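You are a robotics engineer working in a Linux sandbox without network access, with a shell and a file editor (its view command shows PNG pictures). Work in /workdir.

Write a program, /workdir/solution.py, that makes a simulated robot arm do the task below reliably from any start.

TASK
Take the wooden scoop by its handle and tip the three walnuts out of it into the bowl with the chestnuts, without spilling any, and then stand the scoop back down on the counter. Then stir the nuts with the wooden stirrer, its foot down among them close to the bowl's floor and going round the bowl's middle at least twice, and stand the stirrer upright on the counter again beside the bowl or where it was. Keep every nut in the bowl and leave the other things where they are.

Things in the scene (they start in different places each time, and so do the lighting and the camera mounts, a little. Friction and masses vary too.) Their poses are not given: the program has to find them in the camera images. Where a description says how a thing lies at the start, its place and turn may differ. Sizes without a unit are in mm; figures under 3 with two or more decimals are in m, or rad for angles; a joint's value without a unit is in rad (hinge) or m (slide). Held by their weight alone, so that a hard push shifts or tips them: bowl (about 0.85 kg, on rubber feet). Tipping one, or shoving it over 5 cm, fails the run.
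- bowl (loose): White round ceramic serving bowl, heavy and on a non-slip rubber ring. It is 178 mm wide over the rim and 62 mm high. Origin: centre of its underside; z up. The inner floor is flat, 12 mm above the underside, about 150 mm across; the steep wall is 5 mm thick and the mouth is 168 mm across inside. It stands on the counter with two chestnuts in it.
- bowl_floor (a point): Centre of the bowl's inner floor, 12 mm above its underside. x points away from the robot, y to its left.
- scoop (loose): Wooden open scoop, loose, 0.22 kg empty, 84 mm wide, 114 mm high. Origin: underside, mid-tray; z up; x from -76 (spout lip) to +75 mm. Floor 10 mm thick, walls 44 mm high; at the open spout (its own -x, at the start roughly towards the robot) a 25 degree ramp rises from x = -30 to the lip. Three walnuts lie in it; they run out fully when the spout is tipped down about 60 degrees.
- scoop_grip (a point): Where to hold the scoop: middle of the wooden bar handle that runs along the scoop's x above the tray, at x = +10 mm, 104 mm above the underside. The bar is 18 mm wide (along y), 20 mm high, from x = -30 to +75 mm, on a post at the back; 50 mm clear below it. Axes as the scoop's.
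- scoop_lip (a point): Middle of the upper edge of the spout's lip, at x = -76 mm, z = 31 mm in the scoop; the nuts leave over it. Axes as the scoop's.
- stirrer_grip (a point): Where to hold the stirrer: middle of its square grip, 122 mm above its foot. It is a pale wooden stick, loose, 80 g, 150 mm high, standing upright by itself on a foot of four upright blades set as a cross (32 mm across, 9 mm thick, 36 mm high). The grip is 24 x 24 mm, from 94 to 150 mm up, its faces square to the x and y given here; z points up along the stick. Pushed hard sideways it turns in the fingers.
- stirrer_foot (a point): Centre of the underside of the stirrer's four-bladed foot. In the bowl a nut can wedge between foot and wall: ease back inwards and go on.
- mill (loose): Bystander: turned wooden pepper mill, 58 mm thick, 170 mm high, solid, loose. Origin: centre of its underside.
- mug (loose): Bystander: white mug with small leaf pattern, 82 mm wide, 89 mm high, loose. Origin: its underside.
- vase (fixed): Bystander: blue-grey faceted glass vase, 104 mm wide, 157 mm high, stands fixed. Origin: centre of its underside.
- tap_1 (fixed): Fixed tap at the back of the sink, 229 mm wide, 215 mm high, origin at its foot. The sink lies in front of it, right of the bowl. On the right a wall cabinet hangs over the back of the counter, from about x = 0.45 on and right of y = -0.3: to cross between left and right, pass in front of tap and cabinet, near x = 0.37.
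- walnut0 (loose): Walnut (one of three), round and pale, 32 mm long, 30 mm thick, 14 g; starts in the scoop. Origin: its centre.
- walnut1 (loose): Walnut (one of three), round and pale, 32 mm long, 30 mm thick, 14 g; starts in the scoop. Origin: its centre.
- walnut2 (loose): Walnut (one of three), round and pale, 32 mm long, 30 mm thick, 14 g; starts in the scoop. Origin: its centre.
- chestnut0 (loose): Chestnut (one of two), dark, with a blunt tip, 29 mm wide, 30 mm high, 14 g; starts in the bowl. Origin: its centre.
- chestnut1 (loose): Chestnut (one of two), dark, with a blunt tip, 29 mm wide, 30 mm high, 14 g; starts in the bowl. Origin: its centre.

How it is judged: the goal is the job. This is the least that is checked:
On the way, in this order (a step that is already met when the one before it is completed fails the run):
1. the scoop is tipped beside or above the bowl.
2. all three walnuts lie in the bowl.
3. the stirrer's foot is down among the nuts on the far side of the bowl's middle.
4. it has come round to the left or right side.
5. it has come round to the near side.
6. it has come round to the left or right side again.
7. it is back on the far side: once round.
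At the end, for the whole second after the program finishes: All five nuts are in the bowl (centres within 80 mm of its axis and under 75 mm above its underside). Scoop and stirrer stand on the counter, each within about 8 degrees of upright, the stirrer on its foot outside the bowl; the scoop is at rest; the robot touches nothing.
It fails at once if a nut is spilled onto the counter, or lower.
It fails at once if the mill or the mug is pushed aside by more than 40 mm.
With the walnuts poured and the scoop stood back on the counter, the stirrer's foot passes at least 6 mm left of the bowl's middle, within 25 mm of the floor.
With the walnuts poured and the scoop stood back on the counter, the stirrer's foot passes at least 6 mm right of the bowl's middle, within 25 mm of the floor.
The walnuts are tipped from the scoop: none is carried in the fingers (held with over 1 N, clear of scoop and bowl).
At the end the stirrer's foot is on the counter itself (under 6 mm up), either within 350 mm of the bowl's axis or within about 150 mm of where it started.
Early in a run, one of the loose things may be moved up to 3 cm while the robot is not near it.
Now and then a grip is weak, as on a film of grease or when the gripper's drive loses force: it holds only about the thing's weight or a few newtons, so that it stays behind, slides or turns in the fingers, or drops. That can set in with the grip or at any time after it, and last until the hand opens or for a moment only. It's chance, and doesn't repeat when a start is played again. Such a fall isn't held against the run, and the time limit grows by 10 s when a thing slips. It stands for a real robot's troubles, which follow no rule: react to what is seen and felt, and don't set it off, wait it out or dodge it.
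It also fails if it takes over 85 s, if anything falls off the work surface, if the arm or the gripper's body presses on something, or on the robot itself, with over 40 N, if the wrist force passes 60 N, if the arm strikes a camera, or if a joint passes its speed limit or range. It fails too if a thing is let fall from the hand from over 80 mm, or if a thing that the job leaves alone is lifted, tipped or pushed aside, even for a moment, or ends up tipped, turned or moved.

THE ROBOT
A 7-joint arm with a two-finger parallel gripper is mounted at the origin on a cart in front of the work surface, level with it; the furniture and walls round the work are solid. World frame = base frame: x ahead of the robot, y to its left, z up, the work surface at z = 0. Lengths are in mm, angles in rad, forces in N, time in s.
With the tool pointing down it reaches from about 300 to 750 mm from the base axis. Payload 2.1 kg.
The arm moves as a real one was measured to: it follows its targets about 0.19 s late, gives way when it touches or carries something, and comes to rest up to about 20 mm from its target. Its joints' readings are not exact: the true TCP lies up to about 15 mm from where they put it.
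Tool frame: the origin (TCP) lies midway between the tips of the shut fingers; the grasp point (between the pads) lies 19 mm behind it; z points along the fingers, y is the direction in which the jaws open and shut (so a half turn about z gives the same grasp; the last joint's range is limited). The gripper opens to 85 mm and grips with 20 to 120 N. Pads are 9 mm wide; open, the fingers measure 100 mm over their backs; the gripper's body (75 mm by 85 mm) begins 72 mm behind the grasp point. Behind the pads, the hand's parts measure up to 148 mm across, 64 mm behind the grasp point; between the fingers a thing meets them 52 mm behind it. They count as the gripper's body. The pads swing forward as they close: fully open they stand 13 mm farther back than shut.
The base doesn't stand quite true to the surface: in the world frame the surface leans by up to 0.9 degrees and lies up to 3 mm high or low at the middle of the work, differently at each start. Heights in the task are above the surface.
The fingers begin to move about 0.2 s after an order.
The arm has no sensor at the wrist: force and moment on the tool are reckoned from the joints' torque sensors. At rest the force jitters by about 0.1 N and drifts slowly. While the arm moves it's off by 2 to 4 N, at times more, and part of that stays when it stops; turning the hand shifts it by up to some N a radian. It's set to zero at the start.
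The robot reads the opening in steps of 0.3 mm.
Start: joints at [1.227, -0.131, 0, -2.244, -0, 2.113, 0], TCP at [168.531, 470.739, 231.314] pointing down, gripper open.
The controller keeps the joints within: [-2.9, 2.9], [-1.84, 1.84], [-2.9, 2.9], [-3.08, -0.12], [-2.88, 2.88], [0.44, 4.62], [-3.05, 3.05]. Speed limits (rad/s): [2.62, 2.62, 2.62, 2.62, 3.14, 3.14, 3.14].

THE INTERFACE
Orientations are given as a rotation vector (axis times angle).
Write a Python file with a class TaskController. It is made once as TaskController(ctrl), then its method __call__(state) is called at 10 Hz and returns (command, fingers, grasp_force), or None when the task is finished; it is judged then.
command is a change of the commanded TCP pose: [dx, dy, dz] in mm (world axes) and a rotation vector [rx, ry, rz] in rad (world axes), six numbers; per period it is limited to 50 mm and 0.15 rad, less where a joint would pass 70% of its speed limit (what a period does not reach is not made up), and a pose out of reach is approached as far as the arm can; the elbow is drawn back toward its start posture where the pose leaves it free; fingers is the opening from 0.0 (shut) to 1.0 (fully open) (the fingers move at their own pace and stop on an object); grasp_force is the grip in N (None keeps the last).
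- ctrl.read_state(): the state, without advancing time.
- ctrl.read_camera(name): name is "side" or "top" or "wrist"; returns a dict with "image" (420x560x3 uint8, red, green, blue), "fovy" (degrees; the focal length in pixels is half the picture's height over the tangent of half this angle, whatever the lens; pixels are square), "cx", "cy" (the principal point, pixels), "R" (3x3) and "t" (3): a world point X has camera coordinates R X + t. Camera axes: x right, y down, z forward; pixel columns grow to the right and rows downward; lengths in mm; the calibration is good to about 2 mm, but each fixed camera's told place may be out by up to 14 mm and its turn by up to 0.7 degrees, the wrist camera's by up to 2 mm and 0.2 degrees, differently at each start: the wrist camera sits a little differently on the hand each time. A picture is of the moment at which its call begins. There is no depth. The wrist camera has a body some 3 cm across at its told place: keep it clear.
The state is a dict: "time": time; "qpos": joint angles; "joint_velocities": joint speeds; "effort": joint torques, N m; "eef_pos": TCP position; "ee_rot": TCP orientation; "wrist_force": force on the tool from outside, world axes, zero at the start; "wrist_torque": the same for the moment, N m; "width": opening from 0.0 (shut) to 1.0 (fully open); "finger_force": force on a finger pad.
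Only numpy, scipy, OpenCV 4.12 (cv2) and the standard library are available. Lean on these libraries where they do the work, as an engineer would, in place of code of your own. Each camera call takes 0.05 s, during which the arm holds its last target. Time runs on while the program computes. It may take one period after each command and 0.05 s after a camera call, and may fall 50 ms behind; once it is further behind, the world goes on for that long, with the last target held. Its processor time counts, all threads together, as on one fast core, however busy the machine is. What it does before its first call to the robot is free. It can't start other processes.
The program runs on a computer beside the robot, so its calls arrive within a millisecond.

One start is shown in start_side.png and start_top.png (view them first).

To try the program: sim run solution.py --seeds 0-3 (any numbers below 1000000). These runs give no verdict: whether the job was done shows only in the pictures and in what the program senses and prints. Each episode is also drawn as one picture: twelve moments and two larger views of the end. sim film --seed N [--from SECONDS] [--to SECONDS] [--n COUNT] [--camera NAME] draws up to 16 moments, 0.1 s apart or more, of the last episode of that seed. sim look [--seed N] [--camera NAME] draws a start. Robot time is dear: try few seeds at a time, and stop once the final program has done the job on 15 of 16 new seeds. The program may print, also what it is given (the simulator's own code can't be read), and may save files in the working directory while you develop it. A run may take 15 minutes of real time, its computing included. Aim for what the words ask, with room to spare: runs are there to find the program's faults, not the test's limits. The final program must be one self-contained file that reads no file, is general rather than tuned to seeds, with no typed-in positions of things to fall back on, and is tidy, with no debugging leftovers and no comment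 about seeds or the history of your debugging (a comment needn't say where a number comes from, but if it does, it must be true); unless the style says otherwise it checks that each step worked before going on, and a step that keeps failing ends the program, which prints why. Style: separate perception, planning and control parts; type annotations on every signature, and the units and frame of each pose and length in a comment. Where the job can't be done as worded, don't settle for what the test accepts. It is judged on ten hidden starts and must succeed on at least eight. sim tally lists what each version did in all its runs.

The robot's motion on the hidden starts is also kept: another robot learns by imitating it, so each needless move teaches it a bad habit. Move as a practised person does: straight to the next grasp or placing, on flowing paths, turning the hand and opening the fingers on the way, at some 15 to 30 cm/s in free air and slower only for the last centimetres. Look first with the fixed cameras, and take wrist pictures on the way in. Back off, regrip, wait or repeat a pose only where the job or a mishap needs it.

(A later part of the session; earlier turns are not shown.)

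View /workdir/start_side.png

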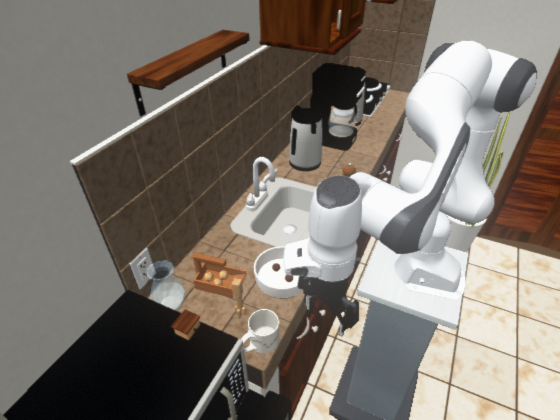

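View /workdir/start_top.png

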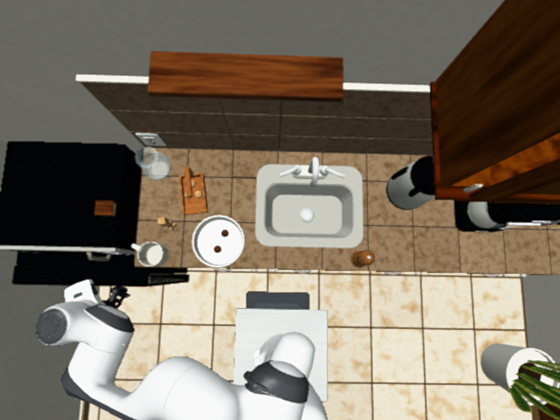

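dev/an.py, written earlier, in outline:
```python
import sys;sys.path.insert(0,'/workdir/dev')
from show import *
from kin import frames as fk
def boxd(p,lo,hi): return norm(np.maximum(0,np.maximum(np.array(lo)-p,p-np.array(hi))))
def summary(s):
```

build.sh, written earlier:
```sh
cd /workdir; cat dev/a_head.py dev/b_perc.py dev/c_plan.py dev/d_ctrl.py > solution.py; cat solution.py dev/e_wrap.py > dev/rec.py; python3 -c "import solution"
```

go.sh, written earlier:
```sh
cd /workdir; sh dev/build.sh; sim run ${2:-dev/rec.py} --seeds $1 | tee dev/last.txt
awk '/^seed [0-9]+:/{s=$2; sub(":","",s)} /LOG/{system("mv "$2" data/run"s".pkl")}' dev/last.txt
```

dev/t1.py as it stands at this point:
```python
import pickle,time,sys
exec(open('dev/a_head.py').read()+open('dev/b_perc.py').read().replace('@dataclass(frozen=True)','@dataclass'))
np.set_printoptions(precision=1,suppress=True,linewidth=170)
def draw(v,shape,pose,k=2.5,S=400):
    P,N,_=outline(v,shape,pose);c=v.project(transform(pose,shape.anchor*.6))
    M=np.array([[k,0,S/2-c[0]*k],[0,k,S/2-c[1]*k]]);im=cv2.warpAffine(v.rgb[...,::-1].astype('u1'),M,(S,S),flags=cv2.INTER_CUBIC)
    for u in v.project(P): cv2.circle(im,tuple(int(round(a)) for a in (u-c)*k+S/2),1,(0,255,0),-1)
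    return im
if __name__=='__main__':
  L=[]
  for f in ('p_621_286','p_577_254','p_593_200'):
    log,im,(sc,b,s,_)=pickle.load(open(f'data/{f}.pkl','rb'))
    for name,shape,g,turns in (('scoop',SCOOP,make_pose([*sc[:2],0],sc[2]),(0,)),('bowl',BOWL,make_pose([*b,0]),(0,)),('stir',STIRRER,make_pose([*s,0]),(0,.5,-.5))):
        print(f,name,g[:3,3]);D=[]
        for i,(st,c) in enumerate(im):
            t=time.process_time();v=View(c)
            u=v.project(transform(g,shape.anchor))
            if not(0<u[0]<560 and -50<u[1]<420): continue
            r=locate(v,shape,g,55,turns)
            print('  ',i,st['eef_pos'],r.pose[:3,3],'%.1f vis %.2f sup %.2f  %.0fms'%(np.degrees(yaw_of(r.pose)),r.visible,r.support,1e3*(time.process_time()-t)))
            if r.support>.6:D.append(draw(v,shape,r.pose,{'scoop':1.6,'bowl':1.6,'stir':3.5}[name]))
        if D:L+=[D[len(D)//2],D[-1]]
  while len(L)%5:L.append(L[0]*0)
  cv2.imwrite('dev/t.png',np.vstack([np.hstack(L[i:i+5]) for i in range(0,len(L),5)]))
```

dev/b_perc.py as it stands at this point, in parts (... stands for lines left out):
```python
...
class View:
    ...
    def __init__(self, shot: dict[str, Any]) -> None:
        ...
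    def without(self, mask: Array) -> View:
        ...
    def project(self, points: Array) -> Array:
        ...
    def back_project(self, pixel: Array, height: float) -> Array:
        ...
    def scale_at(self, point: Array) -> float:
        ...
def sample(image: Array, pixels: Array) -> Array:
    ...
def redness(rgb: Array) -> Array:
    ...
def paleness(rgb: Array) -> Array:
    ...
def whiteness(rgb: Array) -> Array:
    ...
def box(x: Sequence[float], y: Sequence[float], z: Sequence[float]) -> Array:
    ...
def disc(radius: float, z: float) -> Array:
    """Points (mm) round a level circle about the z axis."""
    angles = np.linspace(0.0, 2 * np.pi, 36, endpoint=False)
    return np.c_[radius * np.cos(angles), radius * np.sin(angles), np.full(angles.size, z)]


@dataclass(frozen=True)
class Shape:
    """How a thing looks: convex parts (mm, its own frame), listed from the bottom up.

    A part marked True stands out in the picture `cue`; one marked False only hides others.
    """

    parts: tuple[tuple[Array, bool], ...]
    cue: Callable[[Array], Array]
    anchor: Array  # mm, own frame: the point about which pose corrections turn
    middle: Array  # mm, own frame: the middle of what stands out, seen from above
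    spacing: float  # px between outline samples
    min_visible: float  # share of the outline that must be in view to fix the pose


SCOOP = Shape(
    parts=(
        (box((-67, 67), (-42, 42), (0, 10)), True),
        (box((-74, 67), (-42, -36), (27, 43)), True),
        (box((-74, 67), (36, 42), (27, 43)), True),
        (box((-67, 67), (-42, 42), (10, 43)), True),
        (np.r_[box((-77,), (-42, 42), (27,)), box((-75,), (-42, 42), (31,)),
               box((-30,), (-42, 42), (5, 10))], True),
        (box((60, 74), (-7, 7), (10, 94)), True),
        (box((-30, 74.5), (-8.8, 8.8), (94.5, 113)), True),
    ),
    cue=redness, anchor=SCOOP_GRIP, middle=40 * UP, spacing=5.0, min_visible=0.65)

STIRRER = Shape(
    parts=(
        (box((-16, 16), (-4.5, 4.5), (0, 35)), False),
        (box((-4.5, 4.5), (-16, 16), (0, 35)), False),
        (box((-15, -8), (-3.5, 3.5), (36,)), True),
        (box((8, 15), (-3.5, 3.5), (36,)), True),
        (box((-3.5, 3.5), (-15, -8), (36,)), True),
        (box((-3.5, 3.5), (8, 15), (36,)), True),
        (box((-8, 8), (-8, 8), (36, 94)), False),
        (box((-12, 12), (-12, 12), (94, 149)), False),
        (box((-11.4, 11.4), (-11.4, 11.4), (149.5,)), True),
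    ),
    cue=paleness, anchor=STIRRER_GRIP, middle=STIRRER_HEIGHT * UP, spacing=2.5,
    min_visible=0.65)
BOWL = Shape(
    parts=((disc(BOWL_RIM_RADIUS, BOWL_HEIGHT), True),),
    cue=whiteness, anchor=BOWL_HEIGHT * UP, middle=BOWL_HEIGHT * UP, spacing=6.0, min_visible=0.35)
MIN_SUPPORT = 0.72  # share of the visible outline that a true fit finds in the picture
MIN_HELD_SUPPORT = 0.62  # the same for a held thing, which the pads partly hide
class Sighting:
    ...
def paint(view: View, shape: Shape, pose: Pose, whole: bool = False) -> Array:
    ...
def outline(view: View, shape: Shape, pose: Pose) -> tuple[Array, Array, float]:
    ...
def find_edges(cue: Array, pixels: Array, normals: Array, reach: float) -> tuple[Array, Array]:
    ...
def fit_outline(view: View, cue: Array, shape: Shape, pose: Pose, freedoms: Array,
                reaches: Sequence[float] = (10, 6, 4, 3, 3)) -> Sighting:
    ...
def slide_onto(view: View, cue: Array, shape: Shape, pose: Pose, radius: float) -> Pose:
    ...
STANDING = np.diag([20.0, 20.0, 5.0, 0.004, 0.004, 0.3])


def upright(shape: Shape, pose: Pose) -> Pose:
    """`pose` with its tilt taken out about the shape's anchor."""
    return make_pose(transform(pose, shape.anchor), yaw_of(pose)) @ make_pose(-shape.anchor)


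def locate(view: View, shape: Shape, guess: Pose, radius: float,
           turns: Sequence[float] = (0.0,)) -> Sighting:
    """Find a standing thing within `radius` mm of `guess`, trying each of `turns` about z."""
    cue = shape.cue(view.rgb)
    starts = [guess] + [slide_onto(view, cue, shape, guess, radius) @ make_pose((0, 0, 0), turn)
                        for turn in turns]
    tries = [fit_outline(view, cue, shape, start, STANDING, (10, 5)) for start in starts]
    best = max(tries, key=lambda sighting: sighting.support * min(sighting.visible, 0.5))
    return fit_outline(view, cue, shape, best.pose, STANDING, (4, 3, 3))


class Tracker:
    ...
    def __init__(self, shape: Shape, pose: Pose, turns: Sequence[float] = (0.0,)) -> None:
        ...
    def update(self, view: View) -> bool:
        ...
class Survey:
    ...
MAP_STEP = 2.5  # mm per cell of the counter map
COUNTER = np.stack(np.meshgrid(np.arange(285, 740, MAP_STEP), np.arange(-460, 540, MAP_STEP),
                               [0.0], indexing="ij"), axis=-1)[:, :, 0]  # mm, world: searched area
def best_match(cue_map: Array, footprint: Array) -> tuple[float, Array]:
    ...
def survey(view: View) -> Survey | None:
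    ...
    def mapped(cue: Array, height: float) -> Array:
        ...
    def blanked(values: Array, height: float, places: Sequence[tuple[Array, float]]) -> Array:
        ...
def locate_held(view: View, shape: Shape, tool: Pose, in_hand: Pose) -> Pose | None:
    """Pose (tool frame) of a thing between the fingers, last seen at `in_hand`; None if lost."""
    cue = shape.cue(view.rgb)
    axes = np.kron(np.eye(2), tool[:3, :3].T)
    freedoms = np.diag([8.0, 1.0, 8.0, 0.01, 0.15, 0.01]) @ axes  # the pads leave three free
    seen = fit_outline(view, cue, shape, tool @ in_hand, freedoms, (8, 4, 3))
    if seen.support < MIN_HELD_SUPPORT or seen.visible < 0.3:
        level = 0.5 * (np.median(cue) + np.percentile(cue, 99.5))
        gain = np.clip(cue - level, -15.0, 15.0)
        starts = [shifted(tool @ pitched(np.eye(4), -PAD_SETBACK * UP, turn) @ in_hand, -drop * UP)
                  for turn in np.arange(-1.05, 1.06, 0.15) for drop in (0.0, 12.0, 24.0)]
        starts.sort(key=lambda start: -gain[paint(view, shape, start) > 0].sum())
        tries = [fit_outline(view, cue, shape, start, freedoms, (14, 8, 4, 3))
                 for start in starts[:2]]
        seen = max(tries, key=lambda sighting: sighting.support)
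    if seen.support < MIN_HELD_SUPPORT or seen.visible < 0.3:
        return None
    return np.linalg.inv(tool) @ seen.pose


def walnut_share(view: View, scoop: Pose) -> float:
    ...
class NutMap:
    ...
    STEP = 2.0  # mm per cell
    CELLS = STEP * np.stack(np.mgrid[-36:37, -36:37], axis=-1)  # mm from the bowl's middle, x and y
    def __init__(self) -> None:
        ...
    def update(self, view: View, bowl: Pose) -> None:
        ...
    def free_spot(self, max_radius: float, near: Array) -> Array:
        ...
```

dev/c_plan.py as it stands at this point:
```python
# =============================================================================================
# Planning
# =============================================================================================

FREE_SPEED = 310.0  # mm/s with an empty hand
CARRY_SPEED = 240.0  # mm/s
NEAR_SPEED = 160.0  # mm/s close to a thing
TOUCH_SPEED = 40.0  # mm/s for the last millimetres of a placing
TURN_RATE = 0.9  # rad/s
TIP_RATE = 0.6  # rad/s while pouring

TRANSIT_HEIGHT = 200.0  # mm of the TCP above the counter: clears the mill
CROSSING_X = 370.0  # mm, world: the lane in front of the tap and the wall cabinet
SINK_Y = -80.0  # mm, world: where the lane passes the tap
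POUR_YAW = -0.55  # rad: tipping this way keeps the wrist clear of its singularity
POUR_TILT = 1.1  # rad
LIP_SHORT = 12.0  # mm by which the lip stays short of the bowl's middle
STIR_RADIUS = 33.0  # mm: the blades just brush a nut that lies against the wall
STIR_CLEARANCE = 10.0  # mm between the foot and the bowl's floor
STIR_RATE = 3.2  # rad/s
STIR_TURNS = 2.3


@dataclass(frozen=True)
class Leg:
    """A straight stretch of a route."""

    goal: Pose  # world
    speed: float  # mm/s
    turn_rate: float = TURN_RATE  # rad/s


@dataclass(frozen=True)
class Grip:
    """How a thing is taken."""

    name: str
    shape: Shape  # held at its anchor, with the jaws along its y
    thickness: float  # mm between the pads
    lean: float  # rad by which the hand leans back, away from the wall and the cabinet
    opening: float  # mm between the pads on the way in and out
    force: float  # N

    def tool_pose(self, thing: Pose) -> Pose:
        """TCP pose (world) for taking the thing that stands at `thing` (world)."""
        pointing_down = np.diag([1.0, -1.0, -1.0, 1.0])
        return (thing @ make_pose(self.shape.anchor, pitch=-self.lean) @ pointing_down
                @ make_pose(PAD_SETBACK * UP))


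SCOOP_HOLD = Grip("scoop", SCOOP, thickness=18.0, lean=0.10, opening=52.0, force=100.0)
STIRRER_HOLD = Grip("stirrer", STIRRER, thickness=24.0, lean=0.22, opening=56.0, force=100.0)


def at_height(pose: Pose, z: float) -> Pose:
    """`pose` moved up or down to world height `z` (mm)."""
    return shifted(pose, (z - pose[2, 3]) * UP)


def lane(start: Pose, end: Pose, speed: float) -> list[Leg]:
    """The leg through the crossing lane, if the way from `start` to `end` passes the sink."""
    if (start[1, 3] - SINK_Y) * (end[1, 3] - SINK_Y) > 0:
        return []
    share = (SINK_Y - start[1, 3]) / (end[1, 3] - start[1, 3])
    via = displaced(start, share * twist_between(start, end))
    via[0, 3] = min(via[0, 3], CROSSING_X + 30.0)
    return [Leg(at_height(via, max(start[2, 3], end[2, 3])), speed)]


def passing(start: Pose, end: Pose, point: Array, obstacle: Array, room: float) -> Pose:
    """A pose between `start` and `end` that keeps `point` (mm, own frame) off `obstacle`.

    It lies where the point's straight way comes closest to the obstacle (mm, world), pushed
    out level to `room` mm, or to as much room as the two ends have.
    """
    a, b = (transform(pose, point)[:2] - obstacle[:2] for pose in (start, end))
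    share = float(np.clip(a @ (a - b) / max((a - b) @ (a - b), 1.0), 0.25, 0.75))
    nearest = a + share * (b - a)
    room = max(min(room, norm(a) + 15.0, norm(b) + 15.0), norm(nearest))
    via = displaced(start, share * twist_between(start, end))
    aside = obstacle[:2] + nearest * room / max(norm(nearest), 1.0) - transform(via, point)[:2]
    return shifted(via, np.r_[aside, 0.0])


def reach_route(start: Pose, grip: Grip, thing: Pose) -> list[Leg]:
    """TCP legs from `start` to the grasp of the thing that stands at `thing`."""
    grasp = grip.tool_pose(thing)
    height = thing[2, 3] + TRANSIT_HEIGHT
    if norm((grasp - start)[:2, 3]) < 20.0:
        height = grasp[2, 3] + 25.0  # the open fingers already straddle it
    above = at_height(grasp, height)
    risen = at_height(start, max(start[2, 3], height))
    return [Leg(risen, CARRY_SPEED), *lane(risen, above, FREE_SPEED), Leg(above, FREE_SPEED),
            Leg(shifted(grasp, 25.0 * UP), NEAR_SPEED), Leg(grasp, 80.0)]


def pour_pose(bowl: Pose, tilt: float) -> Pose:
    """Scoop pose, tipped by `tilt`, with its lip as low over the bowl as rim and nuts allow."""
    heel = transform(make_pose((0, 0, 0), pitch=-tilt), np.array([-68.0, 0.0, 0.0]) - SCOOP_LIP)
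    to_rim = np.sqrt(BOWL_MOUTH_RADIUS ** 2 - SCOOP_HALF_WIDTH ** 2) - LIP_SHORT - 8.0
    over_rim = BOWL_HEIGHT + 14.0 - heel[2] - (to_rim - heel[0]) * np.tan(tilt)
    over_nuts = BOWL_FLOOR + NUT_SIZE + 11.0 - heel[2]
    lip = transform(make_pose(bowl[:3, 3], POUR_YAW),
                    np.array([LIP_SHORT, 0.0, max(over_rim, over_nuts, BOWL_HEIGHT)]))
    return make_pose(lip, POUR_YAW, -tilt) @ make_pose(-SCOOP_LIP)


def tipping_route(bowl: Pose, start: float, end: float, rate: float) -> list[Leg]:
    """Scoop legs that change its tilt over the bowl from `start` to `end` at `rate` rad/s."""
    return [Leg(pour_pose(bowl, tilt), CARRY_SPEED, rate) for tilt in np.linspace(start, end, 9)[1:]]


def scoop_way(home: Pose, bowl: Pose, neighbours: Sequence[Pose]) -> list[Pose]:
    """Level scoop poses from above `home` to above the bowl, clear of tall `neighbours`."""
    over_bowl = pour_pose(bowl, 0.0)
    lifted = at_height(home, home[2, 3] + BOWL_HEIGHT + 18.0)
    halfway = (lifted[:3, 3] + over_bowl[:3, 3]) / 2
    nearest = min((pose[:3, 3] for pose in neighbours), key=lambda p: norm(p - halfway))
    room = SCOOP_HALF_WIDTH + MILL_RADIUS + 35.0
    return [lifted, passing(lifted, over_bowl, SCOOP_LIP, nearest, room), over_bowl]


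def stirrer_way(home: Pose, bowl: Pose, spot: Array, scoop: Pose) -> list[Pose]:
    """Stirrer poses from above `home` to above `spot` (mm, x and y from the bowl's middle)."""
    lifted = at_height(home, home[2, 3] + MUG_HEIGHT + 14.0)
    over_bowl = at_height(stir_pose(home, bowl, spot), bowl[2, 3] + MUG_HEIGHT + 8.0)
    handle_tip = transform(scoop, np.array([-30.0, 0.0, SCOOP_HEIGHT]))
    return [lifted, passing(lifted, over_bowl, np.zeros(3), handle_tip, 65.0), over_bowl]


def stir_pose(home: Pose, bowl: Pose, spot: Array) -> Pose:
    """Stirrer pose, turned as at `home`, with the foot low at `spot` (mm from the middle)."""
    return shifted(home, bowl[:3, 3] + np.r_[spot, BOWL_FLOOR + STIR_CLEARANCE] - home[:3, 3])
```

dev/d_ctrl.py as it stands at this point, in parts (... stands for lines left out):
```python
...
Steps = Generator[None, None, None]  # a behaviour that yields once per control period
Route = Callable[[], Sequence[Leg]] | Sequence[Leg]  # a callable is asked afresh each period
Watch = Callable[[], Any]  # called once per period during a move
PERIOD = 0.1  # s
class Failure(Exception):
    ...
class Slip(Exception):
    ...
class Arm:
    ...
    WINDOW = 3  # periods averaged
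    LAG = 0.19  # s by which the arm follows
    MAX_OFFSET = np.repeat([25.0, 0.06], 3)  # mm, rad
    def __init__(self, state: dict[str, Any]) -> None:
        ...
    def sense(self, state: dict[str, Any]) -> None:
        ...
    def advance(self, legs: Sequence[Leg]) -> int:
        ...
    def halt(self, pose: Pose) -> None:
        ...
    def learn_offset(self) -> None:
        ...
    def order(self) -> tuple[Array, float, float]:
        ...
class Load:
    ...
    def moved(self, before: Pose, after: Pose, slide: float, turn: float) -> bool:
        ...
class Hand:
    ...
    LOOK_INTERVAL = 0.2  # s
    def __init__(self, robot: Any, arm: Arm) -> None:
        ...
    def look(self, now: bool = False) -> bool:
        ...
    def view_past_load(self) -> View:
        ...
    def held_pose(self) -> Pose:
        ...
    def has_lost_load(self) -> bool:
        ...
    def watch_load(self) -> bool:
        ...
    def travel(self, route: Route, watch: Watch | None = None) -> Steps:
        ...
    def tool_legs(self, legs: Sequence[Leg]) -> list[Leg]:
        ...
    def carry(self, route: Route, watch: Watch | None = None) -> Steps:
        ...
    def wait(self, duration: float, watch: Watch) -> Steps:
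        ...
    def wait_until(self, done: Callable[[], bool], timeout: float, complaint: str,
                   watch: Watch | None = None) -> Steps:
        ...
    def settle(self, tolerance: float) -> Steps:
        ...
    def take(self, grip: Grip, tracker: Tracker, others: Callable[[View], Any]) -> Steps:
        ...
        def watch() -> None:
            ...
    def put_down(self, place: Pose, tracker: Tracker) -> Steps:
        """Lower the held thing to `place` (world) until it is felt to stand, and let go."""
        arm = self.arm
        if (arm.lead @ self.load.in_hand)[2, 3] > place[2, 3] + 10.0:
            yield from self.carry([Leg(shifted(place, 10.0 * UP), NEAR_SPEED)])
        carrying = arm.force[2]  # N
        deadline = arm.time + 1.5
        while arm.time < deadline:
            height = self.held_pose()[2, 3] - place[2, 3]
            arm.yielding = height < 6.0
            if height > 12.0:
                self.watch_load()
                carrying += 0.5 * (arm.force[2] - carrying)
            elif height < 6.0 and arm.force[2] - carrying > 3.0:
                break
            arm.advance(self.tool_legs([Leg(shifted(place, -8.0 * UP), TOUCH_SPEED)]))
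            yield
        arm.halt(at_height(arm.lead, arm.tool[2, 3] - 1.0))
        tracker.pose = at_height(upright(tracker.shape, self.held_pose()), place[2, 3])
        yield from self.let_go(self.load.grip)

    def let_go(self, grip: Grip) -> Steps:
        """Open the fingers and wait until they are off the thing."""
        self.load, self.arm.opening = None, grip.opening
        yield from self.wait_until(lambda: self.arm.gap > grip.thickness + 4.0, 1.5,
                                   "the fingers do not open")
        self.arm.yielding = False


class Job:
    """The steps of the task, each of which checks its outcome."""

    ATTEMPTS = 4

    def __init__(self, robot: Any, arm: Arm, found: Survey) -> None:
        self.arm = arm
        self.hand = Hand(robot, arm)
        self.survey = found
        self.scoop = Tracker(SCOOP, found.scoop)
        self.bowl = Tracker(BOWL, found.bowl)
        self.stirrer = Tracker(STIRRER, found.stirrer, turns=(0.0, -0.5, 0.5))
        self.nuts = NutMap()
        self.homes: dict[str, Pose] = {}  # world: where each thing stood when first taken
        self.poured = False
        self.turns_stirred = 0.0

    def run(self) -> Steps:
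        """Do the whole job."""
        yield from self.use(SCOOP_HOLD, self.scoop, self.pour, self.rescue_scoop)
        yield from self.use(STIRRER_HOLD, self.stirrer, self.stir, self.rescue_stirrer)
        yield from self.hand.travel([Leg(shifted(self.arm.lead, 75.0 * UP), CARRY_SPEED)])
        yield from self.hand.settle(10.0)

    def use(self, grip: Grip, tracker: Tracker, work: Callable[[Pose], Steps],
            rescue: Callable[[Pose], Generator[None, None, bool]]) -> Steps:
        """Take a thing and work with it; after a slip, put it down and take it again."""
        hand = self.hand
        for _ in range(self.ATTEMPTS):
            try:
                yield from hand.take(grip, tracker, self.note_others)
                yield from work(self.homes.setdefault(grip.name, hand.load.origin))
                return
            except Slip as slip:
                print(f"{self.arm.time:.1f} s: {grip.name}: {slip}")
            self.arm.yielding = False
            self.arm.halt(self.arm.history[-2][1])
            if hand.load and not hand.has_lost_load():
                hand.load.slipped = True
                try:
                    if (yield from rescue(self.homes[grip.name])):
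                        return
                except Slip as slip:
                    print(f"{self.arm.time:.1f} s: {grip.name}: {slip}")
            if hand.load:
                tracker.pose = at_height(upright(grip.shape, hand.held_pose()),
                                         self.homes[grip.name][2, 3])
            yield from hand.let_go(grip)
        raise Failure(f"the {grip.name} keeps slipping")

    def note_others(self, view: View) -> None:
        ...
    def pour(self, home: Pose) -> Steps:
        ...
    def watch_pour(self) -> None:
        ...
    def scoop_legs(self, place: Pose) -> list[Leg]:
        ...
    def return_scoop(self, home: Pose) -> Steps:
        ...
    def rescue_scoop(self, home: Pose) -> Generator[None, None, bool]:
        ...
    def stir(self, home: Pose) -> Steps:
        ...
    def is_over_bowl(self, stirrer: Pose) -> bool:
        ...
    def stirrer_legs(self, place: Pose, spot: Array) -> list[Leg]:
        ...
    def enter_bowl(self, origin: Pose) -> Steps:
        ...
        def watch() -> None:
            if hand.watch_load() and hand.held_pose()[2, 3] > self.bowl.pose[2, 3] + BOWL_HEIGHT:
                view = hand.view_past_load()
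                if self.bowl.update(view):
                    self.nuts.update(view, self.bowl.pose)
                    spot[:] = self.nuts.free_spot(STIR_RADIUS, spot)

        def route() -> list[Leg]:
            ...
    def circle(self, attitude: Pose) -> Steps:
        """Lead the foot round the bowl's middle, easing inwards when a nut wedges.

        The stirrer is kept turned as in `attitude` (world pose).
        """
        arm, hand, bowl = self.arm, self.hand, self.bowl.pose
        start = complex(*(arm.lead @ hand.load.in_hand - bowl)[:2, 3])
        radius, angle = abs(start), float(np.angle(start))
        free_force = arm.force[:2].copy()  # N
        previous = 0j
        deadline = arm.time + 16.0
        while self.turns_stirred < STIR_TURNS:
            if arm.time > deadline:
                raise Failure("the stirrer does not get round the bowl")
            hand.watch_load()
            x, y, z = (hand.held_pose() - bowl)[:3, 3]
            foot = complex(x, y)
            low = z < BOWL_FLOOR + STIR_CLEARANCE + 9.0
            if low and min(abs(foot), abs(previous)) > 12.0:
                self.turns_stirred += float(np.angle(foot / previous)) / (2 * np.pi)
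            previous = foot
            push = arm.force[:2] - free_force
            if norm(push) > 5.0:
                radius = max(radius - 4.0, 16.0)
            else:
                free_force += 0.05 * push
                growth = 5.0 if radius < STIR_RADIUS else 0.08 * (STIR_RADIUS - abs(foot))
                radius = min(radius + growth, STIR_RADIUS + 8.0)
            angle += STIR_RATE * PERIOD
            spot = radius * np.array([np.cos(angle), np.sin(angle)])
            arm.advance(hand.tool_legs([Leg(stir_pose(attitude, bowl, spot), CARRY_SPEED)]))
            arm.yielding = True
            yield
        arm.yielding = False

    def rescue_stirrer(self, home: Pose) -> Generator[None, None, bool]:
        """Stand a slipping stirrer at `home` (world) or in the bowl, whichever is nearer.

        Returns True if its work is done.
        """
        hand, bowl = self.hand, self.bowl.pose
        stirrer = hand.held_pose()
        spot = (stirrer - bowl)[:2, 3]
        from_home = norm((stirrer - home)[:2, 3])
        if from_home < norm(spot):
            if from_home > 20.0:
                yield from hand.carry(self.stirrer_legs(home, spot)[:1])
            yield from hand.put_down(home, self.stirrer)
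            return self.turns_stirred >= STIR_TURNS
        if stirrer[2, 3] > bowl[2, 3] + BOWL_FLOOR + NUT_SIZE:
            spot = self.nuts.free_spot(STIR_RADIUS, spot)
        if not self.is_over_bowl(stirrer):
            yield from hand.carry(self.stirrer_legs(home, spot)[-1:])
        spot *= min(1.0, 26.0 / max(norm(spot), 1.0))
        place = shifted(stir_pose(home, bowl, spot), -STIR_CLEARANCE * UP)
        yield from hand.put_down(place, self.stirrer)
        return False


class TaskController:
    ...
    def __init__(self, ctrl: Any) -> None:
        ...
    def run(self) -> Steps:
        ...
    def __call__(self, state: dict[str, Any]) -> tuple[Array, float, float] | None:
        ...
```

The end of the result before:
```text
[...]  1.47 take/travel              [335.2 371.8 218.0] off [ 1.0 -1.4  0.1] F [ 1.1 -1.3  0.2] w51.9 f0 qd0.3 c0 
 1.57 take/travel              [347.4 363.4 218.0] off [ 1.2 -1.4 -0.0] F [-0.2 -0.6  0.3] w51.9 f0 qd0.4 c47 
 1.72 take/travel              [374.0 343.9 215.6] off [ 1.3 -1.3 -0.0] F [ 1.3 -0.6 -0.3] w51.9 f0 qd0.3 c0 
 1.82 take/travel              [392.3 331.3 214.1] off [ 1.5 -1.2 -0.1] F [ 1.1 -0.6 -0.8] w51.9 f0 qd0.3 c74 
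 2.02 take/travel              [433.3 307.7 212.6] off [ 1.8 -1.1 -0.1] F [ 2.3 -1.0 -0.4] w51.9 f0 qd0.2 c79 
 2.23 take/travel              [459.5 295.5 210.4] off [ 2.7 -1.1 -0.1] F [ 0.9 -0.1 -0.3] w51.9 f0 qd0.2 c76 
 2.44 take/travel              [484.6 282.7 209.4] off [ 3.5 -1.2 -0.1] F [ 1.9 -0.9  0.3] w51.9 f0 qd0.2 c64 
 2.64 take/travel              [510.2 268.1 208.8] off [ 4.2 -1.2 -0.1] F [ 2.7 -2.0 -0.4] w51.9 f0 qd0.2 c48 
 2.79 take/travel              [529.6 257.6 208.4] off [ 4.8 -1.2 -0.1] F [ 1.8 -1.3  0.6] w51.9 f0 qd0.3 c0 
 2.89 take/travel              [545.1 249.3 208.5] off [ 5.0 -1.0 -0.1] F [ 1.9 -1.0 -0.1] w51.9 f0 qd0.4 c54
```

```bash
cd /workdir; python3 dev/show.py "frames(9,18.3,25.5,16)"; sim film --seed 10 --from 4.5 --to 9.5 --n 12 --camera side
```

View /workdir/dev/t.png

```text
picture: /workdir/pics/part_0_10.png
```

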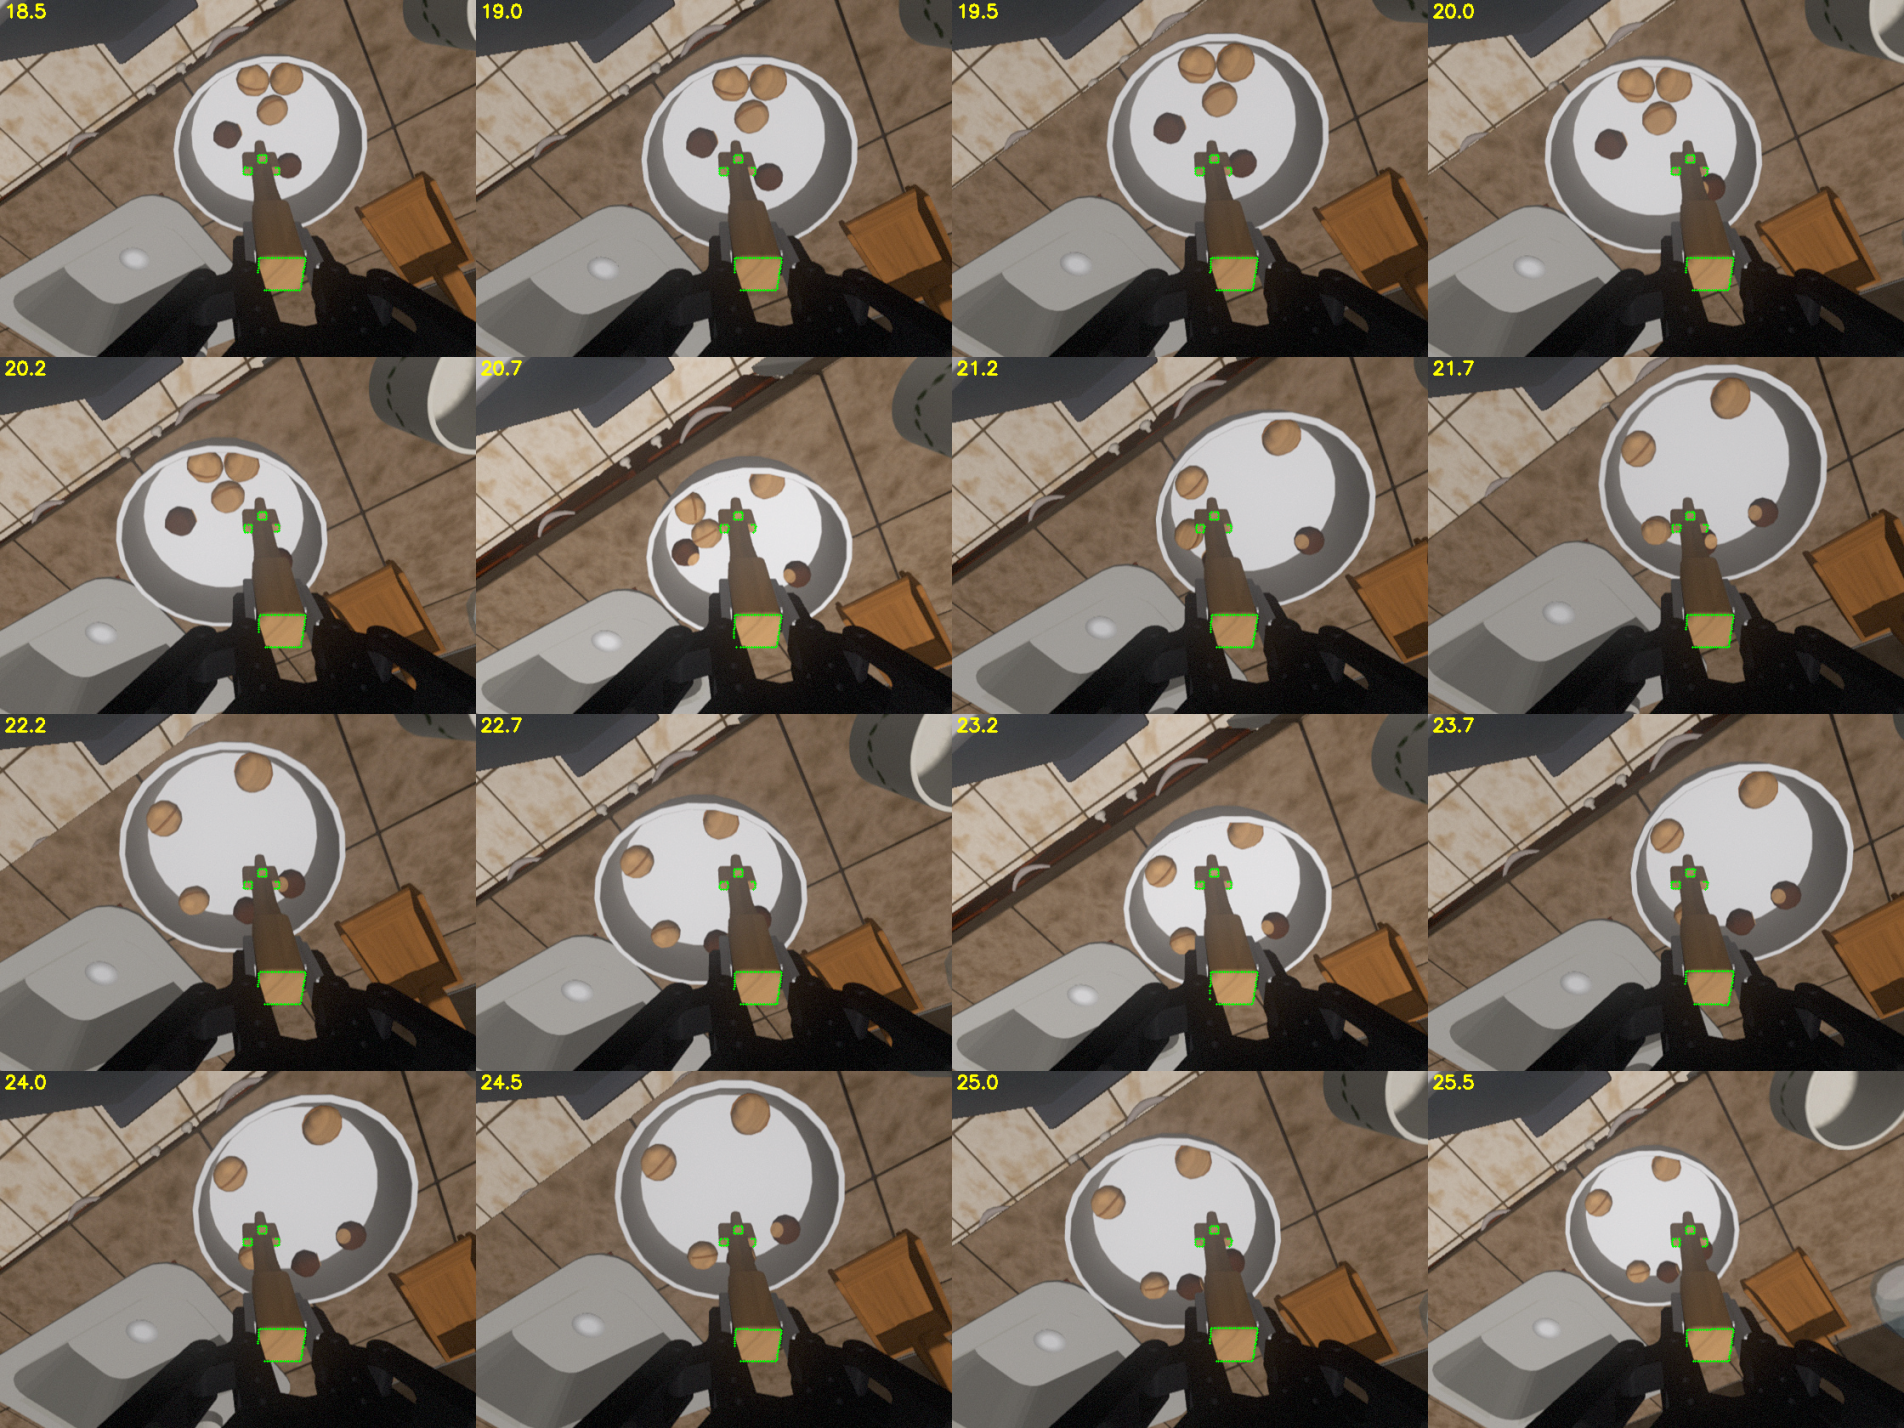

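```bash
cd /workdir; cat > dev/m8.py <<'E'
import sys;sys.path.insert(0,'/workdir/dev')
from an import *
from dataclasses import replace
q0=np.array([1.227,-.131,0,-2.244,0,2.113,0])
def ik(q,T):
    for _ in range(60):
        F=fk(q,298.4);E=F[-1]
        J=np.array([np.r_[np.cross(f[:3,2],E[:3,3]-f[:3,3])/1000,f[:3,2]] for f in F[:7]]).T
        e=twist_between(E,T)/np.repeat([1000,1],3);Ji=np.linalg.pinv(J);dq=Ji@e+.1*(np.eye(7)-Ji@J)@(q0-q)
        q=q+dq*min(1,.2/abs(dq).max())
    return q
log,_=load(7);e=min(log,key=lambda e:e['st']['eef_pos'][1]);qs=e['st']['qpos'];print(np.degrees(qs),np.degrees(ik(qs,tool(e['st']))))
for lean in (.22,.32):
  for xy in ((430,-350),(455,-340),(455,-400)):
    o=[]
    for yaw in (-.8,-.4,0,.4,.8):
        T=at_height(replace(STIRRER_HOLD,lean=lean).tool_pose(make_pose([*xy,0],yaw)),210);F=fk(ik(qs,T),298.4)
        S=[(transform(F[6],np.array([0,0,z])),r) for z,r in((-35,48),(60,48))]+[(transform(F[6],np.array([45,45,80.])),35),(transform(F[4],np.array([0,75,0.])),55)]
        d=[boxd(p,(457,-999,507),(999,-353,1500))-r for p,r in S];o.append('%4.0f(%d)'%(min(d),np.argmin(d)))
    print(lean,xy,*o)
E
python3 dev/m8.py
```

View /workdir/pics/part_0_10.png

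```text
[ -21.1    5.1  -23.9 -130.9   19.4  139.4  -77.9] [   1.8    6.9  -47.0 -130.6   23.6  138.4  -80.8]
0.22 (430, -350)   43(0)   47(0)   44(2)   40(2)   27(0)
0.22 (455, -340)   32(0)   28(0)   24(0)   17(0)    2(0)
0.22 (455, -400)    2(0)   17(0)   23(0)    3(3)  -21(3)
0.32 (430, -350)   68(1)   63(2)   54(2)   46(2)   30(3)
0.32 (455, -340)   55(2)   50(2)   44(2)   41(2)   21(3)
0.32 (455, -400)   27(0)   45(0)   38(3)    6(3)  -18(3)
```

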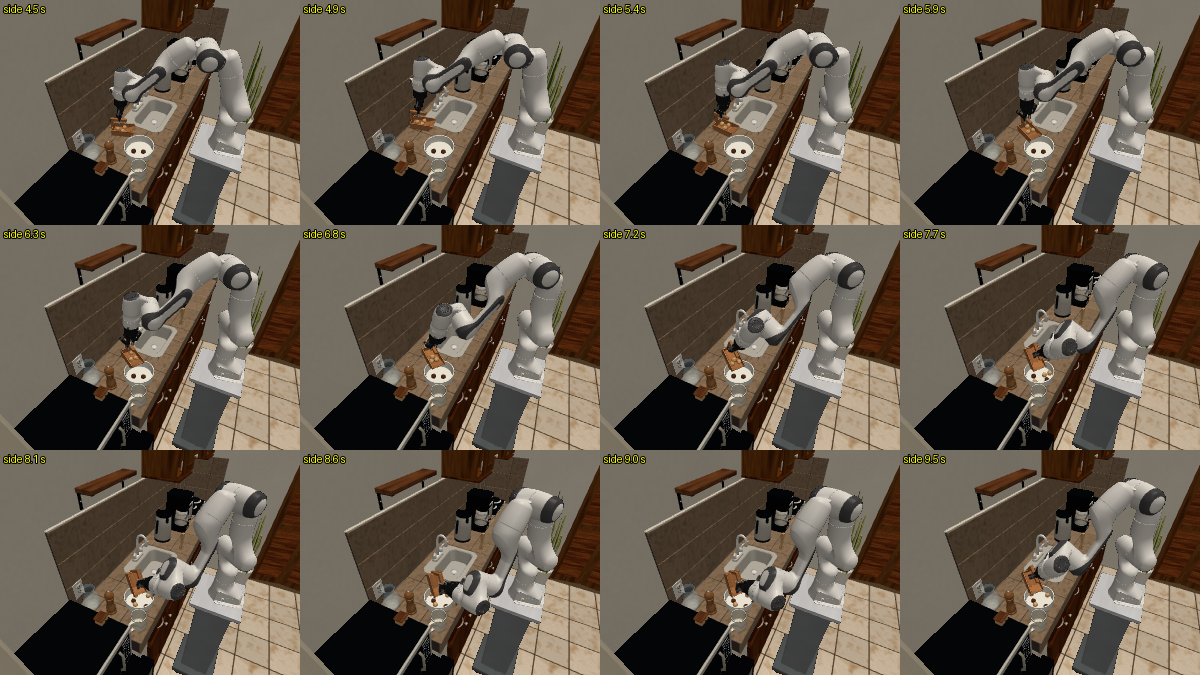

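```bash
cd /workdir; python3 - <<'E'
def rep(s,a,b):
    assert a in s,a
    return s.replace(a,b)
s=open('dev/b_perc.py').read()
s=rep(s,"to fix the pose\n","to fix the pose\n    side_play: float = 0.0  # mm it may plausibly slide along its own x when held\n    symmetry: float = 2 * np.pi  # rad about z after which it looks the same\n")
s=rep(s,"anchor=SCOOP_GRIP, middle=40 * UP, spacing=5.0, min_visible=0.65)","anchor=SCOOP_GRIP, middle=40 * UP, spacing=5.0, min_visible=0.65,\n    side_play=8.0)")
s=rep(s,"    min_visible=0.65)","    min_visible=0.65, side_play=0.1, symmetry=np.pi / 2)")
a=s.index("def locate(view");b=s.index("@dataclass(frozen=True)\nclass Survey")
s=s[:a]+'''def locate(view: View, shape: Shape, guess: Pose, trusted: bool) -> Pose | None:
    """World pose of a standing thing near `guess`, or None if the picture does not show it.

    A `trusted` guess is tried as it is before any search, and its turn is kept in the search.
    """
    def convincing(seen: Sighting) -> bool:
        return seen.visible >= shape.min_visible and seen.support >= MIN_SUPPORT

    cue = shape.cue(view.rgb)
    if trusted:
        seen = fit_outline(view, cue, shape, guess, STANDING, (10, 5, 3, 3))
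        if convincing(seen):
            return seen.pose
    start = slide_onto(view, cue, shape, guess, 45.0 if trusted else 75.0)
    turns = (0.0,) if trusted or shape.symmetry > np.pi else (0.0, -0.5, 0.5)
    tries = [fit_outline(view, cue, shape, start @ make_pose((0, 0, 0), turn), STANDING, (10, 5))
             for turn in turns]
    best = max(tries, key=lambda sighting: sighting.support)
    seen = fit_outline(view, cue, shape, best.pose, STANDING, (4, 3, 3))
    return seen.pose if convincing(seen) else None


class Tracker:
    """Keeps the best estimate of where a standing thing is, from wrist pictures."""

    def __init__(self, shape: Shape, pose: Pose) -> None:
        self.shape = shape
        self.pose = pose  # world
        self.sightings = 0  # none means that the pose is only a guess

    def update(self, view: View) -> bool:
        """Take in a picture; True if the thing was recognised in it, standing upright."""
        shape = self.shape
        column, row = view.project(transform(self.pose, shape.middle))
        if not (-30 < column < view.rgb.shape[1] + 30 and -30 < row < view.rgb.shape[0]):
            return False
        pose = locate(view, shape, self.pose, trusted=self.sightings > 0)
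        if pose is None or tilt_of(pose) > 0.12 or abs(pose[2, 3] - self.pose[2, 3]) > 30.0:
            return False
        spare_turn = shape.symmetry * round((yaw_of(pose) - yaw_of(self.pose)) / shape.symmetry)
        self.pose = upright(shape, pose) @ make_pose((0, 0, 0), -spare_turn)
        self.sightings += 1
        return True


'''+s[b:]
s=rep(s,"""    axes = np.kron(np.eye(2), tool[:3, :3].T)
    freedoms = np.diag([8.0, 1.0, 8.0, 0.01, 0.15, 0.01]) @ axes  # the pads leave three free
    seen = fit_outline(view, cue, shape, tool @ in_hand, freedoms, (8, 4, 3))
""","""
    def fit(start: Pose, reaches: Sequence[float]) -> Sighting:
        \"\"\"Fit with the freedoms that the pads leave: sliding over them and pitching.\"\"\"
        own_axes = np.kron(np.eye(2), start[:3, :3].T)
        freedoms = np.diag([shape.side_play, 1.0, 8.0, 0.01, 0.15, 0.01]) @ own_axes
        return fit_outline(view, cue, shape, start, freedoms, reaches)

    seen = fit(tool @ in_hand, (8, 4, 3))
""")
s=rep(s,"""        tries = [fit_outline(view, cue, shape, start, freedoms, (14, 8, 4, 3))
                 for start in starts[:2]]
""","""        tries = [fit(start, (14, 8, 4, 3)) for start in starts[:2]]
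""")
s=rep(s,"""        starts = [shifted(tool @ pitched(np.eye(4), -PAD_SETBACK * UP, turn) @ in_hand, -drop * UP)
""","""        starts = [pitched(tool, -PAD_SETBACK * UP, turn) @ in_hand @ make_pose(-drop * UP)
""")
open('dev/b_perc.py','w').write(s)

s=open('dev/c_plan.py').read()
s=rep(s,"TURN_RATE = 0.9  # rad/s\n","FREE_TURN_RATE = 1.25  # rad/s with an empty hand\nTURN_RATE = 0.9  # rad/s\n")
s=rep(s,"return [Leg(at_height(via, max(start[2, 3], end[2, 3])), speed)]","return [Leg(via, FREE_SPEED, FREE_TURN_RATE)]")
s=rep(s,"def lane(start: Pose, end: Pose, speed: float)","def lane(start: Pose, end: Pose)")
s=rep(s,"""    return [Leg(risen, CARRY_SPEED), *lane(risen, above, FREE_SPEED), Leg(above, FREE_SPEED),
""","""    return [Leg(risen, CARRY_SPEED), *lane(risen, above), Leg(above, FREE_SPEED, FREE_TURN_RATE),
""")
s=rep(s,"lean=0.22","lean=0.28")
s=rep(s,"STIR_RADIUS = 33.0  # mm: the blades just brush a nut that lies against the wall","STIR_RADIUS = 37.0  # mm: the blades brush a nut that lies against the wall\nENTRY_RADIUS = 30.0  # mm from the bowl's middle within which the foot comes down")
s=rep(s,"STIR_CLEARANCE = 10.0","STIR_CLEARANCE = 11.0")
s=rep(s,"POUR_TILT =","STIRRER_YAW = -0.15  # rad: of the grip's four faces, the one nearest this heading is taken\nPOUR_TILT =")
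open('dev/c_plan.py','w').write(s)

s=open('dev/d_ctrl.py').read()
s=rep(s,"Tracker(STIRRER, found.stirrer, turns=(0.0, -0.5, 0.5))","Tracker(STIRRER, found.stirrer @ make_pose((0, 0, 0), STIRRER_YAW))")
s=s.replace("free_spot(STIR_RADIUS","free_spot(ENTRY_RADIUS")
s=rep(s,"""                growth = 5.0 if radius < STIR_RADIUS else 0.08 * (STIR_RADIUS - abs(foot))
                radius = min(radius + growth, STIR_RADIUS + 8.0)
""","""                radius = min(radius + 5.0, STIR_RADIUS)
""")
a=s.index("        carrying = arm.force[2]");b=s.index("        arm.halt(at_height(arm.lead")
s=s[:a]+'''        carrying = arm.force[2]  # N
        heights = deque([np.inf] * 3, 3)  # mm above the place, in the last periods
        deadline = arm.time + 2.0
        while arm.time < deadline:
            height = self.held_pose()[2, 3] - place[2, 3]
            heights.append(height)
            arm.yielding = height < 6.0
            if height > 12.0:
                self.watch_load()
                carrying += 0.5 * (arm.force[2] - carrying)
            elif arm.yielding and (arm.force[2] - carrying > 2.5 or heights[0] - height < 0.5):
                break
            arm.advance(self.tool_legs([Leg(shifted(place, -14.0 * UP), TOUCH_SPEED)]))
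            yield
        else:
            raise Failure(f"the {self.load.grip.name} does not come to stand")
'''+s[b:]
s=rep(s,"""        self.arm.yielding = False


class Job""","""        self.arm.yielding = False

    def leave(self, grip: Grip, tracker: Tracker) -> Steps:
        \"\"\"Lift the open hand off a thing just put down, and see that it stands.\"\"\"
        known = tracker.sightings

        def watch() -> None:
            if tracker.sightings == known and self.look():
                tracker.update(self.view)

        yield from self.travel([Leg(shifted(self.arm.lead, 75.0 * UP), CARRY_SPEED)], watch)
        yield from self.wait_until(lambda: tracker.sightings > known, 2.0,
                                   f"the {grip.name} is not seen standing", watch)


class Job""")
s=rep(s,"""        yield from self.use(STIRRER_HOLD, self.stirrer, self.stir, self.rescue_stirrer)
        yield from self.hand.travel([Leg(shifted(self.arm.lead, 75.0 * UP), CARRY_SPEED)])
""","""        yield from self.hand.leave(SCOOP_HOLD, self.scoop)
        yield from self.use(STIRRER_HOLD, self.stirrer, self.stir, self.rescue_stirrer)
        yield from self.hand.leave(STIRRER_HOLD, self.stirrer)
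""")
s=rep(s,"""                                         self.homes[grip.name][2, 3])
""","""                                         self.homes[grip.name][2, 3])
                tracker.sightings = 0
""")
open('dev/d_ctrl.py','w').write(s)
E
sh dev/build.sh; OMP_NUM_THREADS=1 python3 dev/an.py 5 6 11 12 | sed 's/.*| stirrer/stirrer/'
cat > dev/f_fault.py <<'E'


_Rec2 = TaskController
class TaskController(_Rec2):
    """Development only: emulate a weak grip by easing the fingers."""
    def __init__(s, ctrl):
        super().__init__(ctrl); s.on=None; s.done=set(); s.t_take={}
    def __call__(s, st):
        r=super().__call__(st)
        if r is None or not hasattr(s,'job'): return r
        j=s.job; L=j.hand.load; t=st['time']
        if L is not None:
            s.t_take.setdefault(L.grip.name,t)
            for k,(name,cond,gap,dur) in enumerate(FAULTS):
                if k not in s.done and name==L.grip.name and cond(j,t-s.t_take[name]):
                    s.done.add(k); s.on=(gap,t+dur); print('%.1f FAULT'%t,k)
        if s.on and (r[1]>0.3 or t>s.on[1]): s.on=None
        if s.on: return r[0],s.on[0]/85,20.
        return r
E
cat > dev/mkf.sh <<'E'
cd /workdir; sh dev/build.sh; (cat dev/rec.py dev/f_fault.py; echo "FAULTS=$1") > dev/flt.py
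E
sh dev/mkf.sh "[('scoop',lambda j,t:tilt_of(j.hand.held_pose())>.3,17.7,9),('stirrer',lambda j,t:j.turns_stirred>.8,24.5,9)]"; sh dev/go.sh 13 dev/flt.py
sh dev/mkf.sh "[('scoop',lambda j,t:t>0,19,.7),('stirrer',lambda j,t:t>0,25,.6)]"; sh dev/go.sh 14 dev/flt.py
```

```text
stirrer at [ -0.3   1.2 -20.3] drift [0.3 0.8] miss 0 sup 0.82
stirrer at [ -4.4   1.0 -18.4] drift [5.5 1.4] miss 0 sup 0.69
stirrer at [ -2.6  -0.1 -27.2] drift [0.6 1.2] miss 0 sup 0.74
stirrer at [  1.1   0.6 -18.5] drift [0.4 0.9] miss 0 sup 0.79
seed 13: ran (45.33 s, 0.12 s of it while the program computed)
  peaks (forces smoothed over 0.04 s; joint_speed as a share of its limit): {'wrist_N': 9.0, 'joint_speed': 0.43}
  printed:
    6.1 FAULT 0
    6.5 s: scoop: the grip has lost its force
    31.1 FAULT 1
    31.5 s: stirrer: the grip has lost its force
    LOG /workdir/data/r_71037324.pkl turns 2.34
seed 13 drawn, picture: /workdir/pics/film_29_13.png
1 run
seed 14: stopped at 19.12 s: the arm or the gripper's body pressed on something with over 40 N (arm wrist1 on cabinet_2_c1) (19.12 s, 0.1 s of it while the program computed)
  peaks (forces smoothed over 0.04 s; joint_speed as a share of its limit): {'wrist_N': 4.43, 'joint_speed': 0.64}
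  printed:
    4.2 FAULT 0
    4.5 s: scoop: the grip has lost its force
seed 14 drawn, picture: /workdir/pics/film_30_14.png
1 run
```

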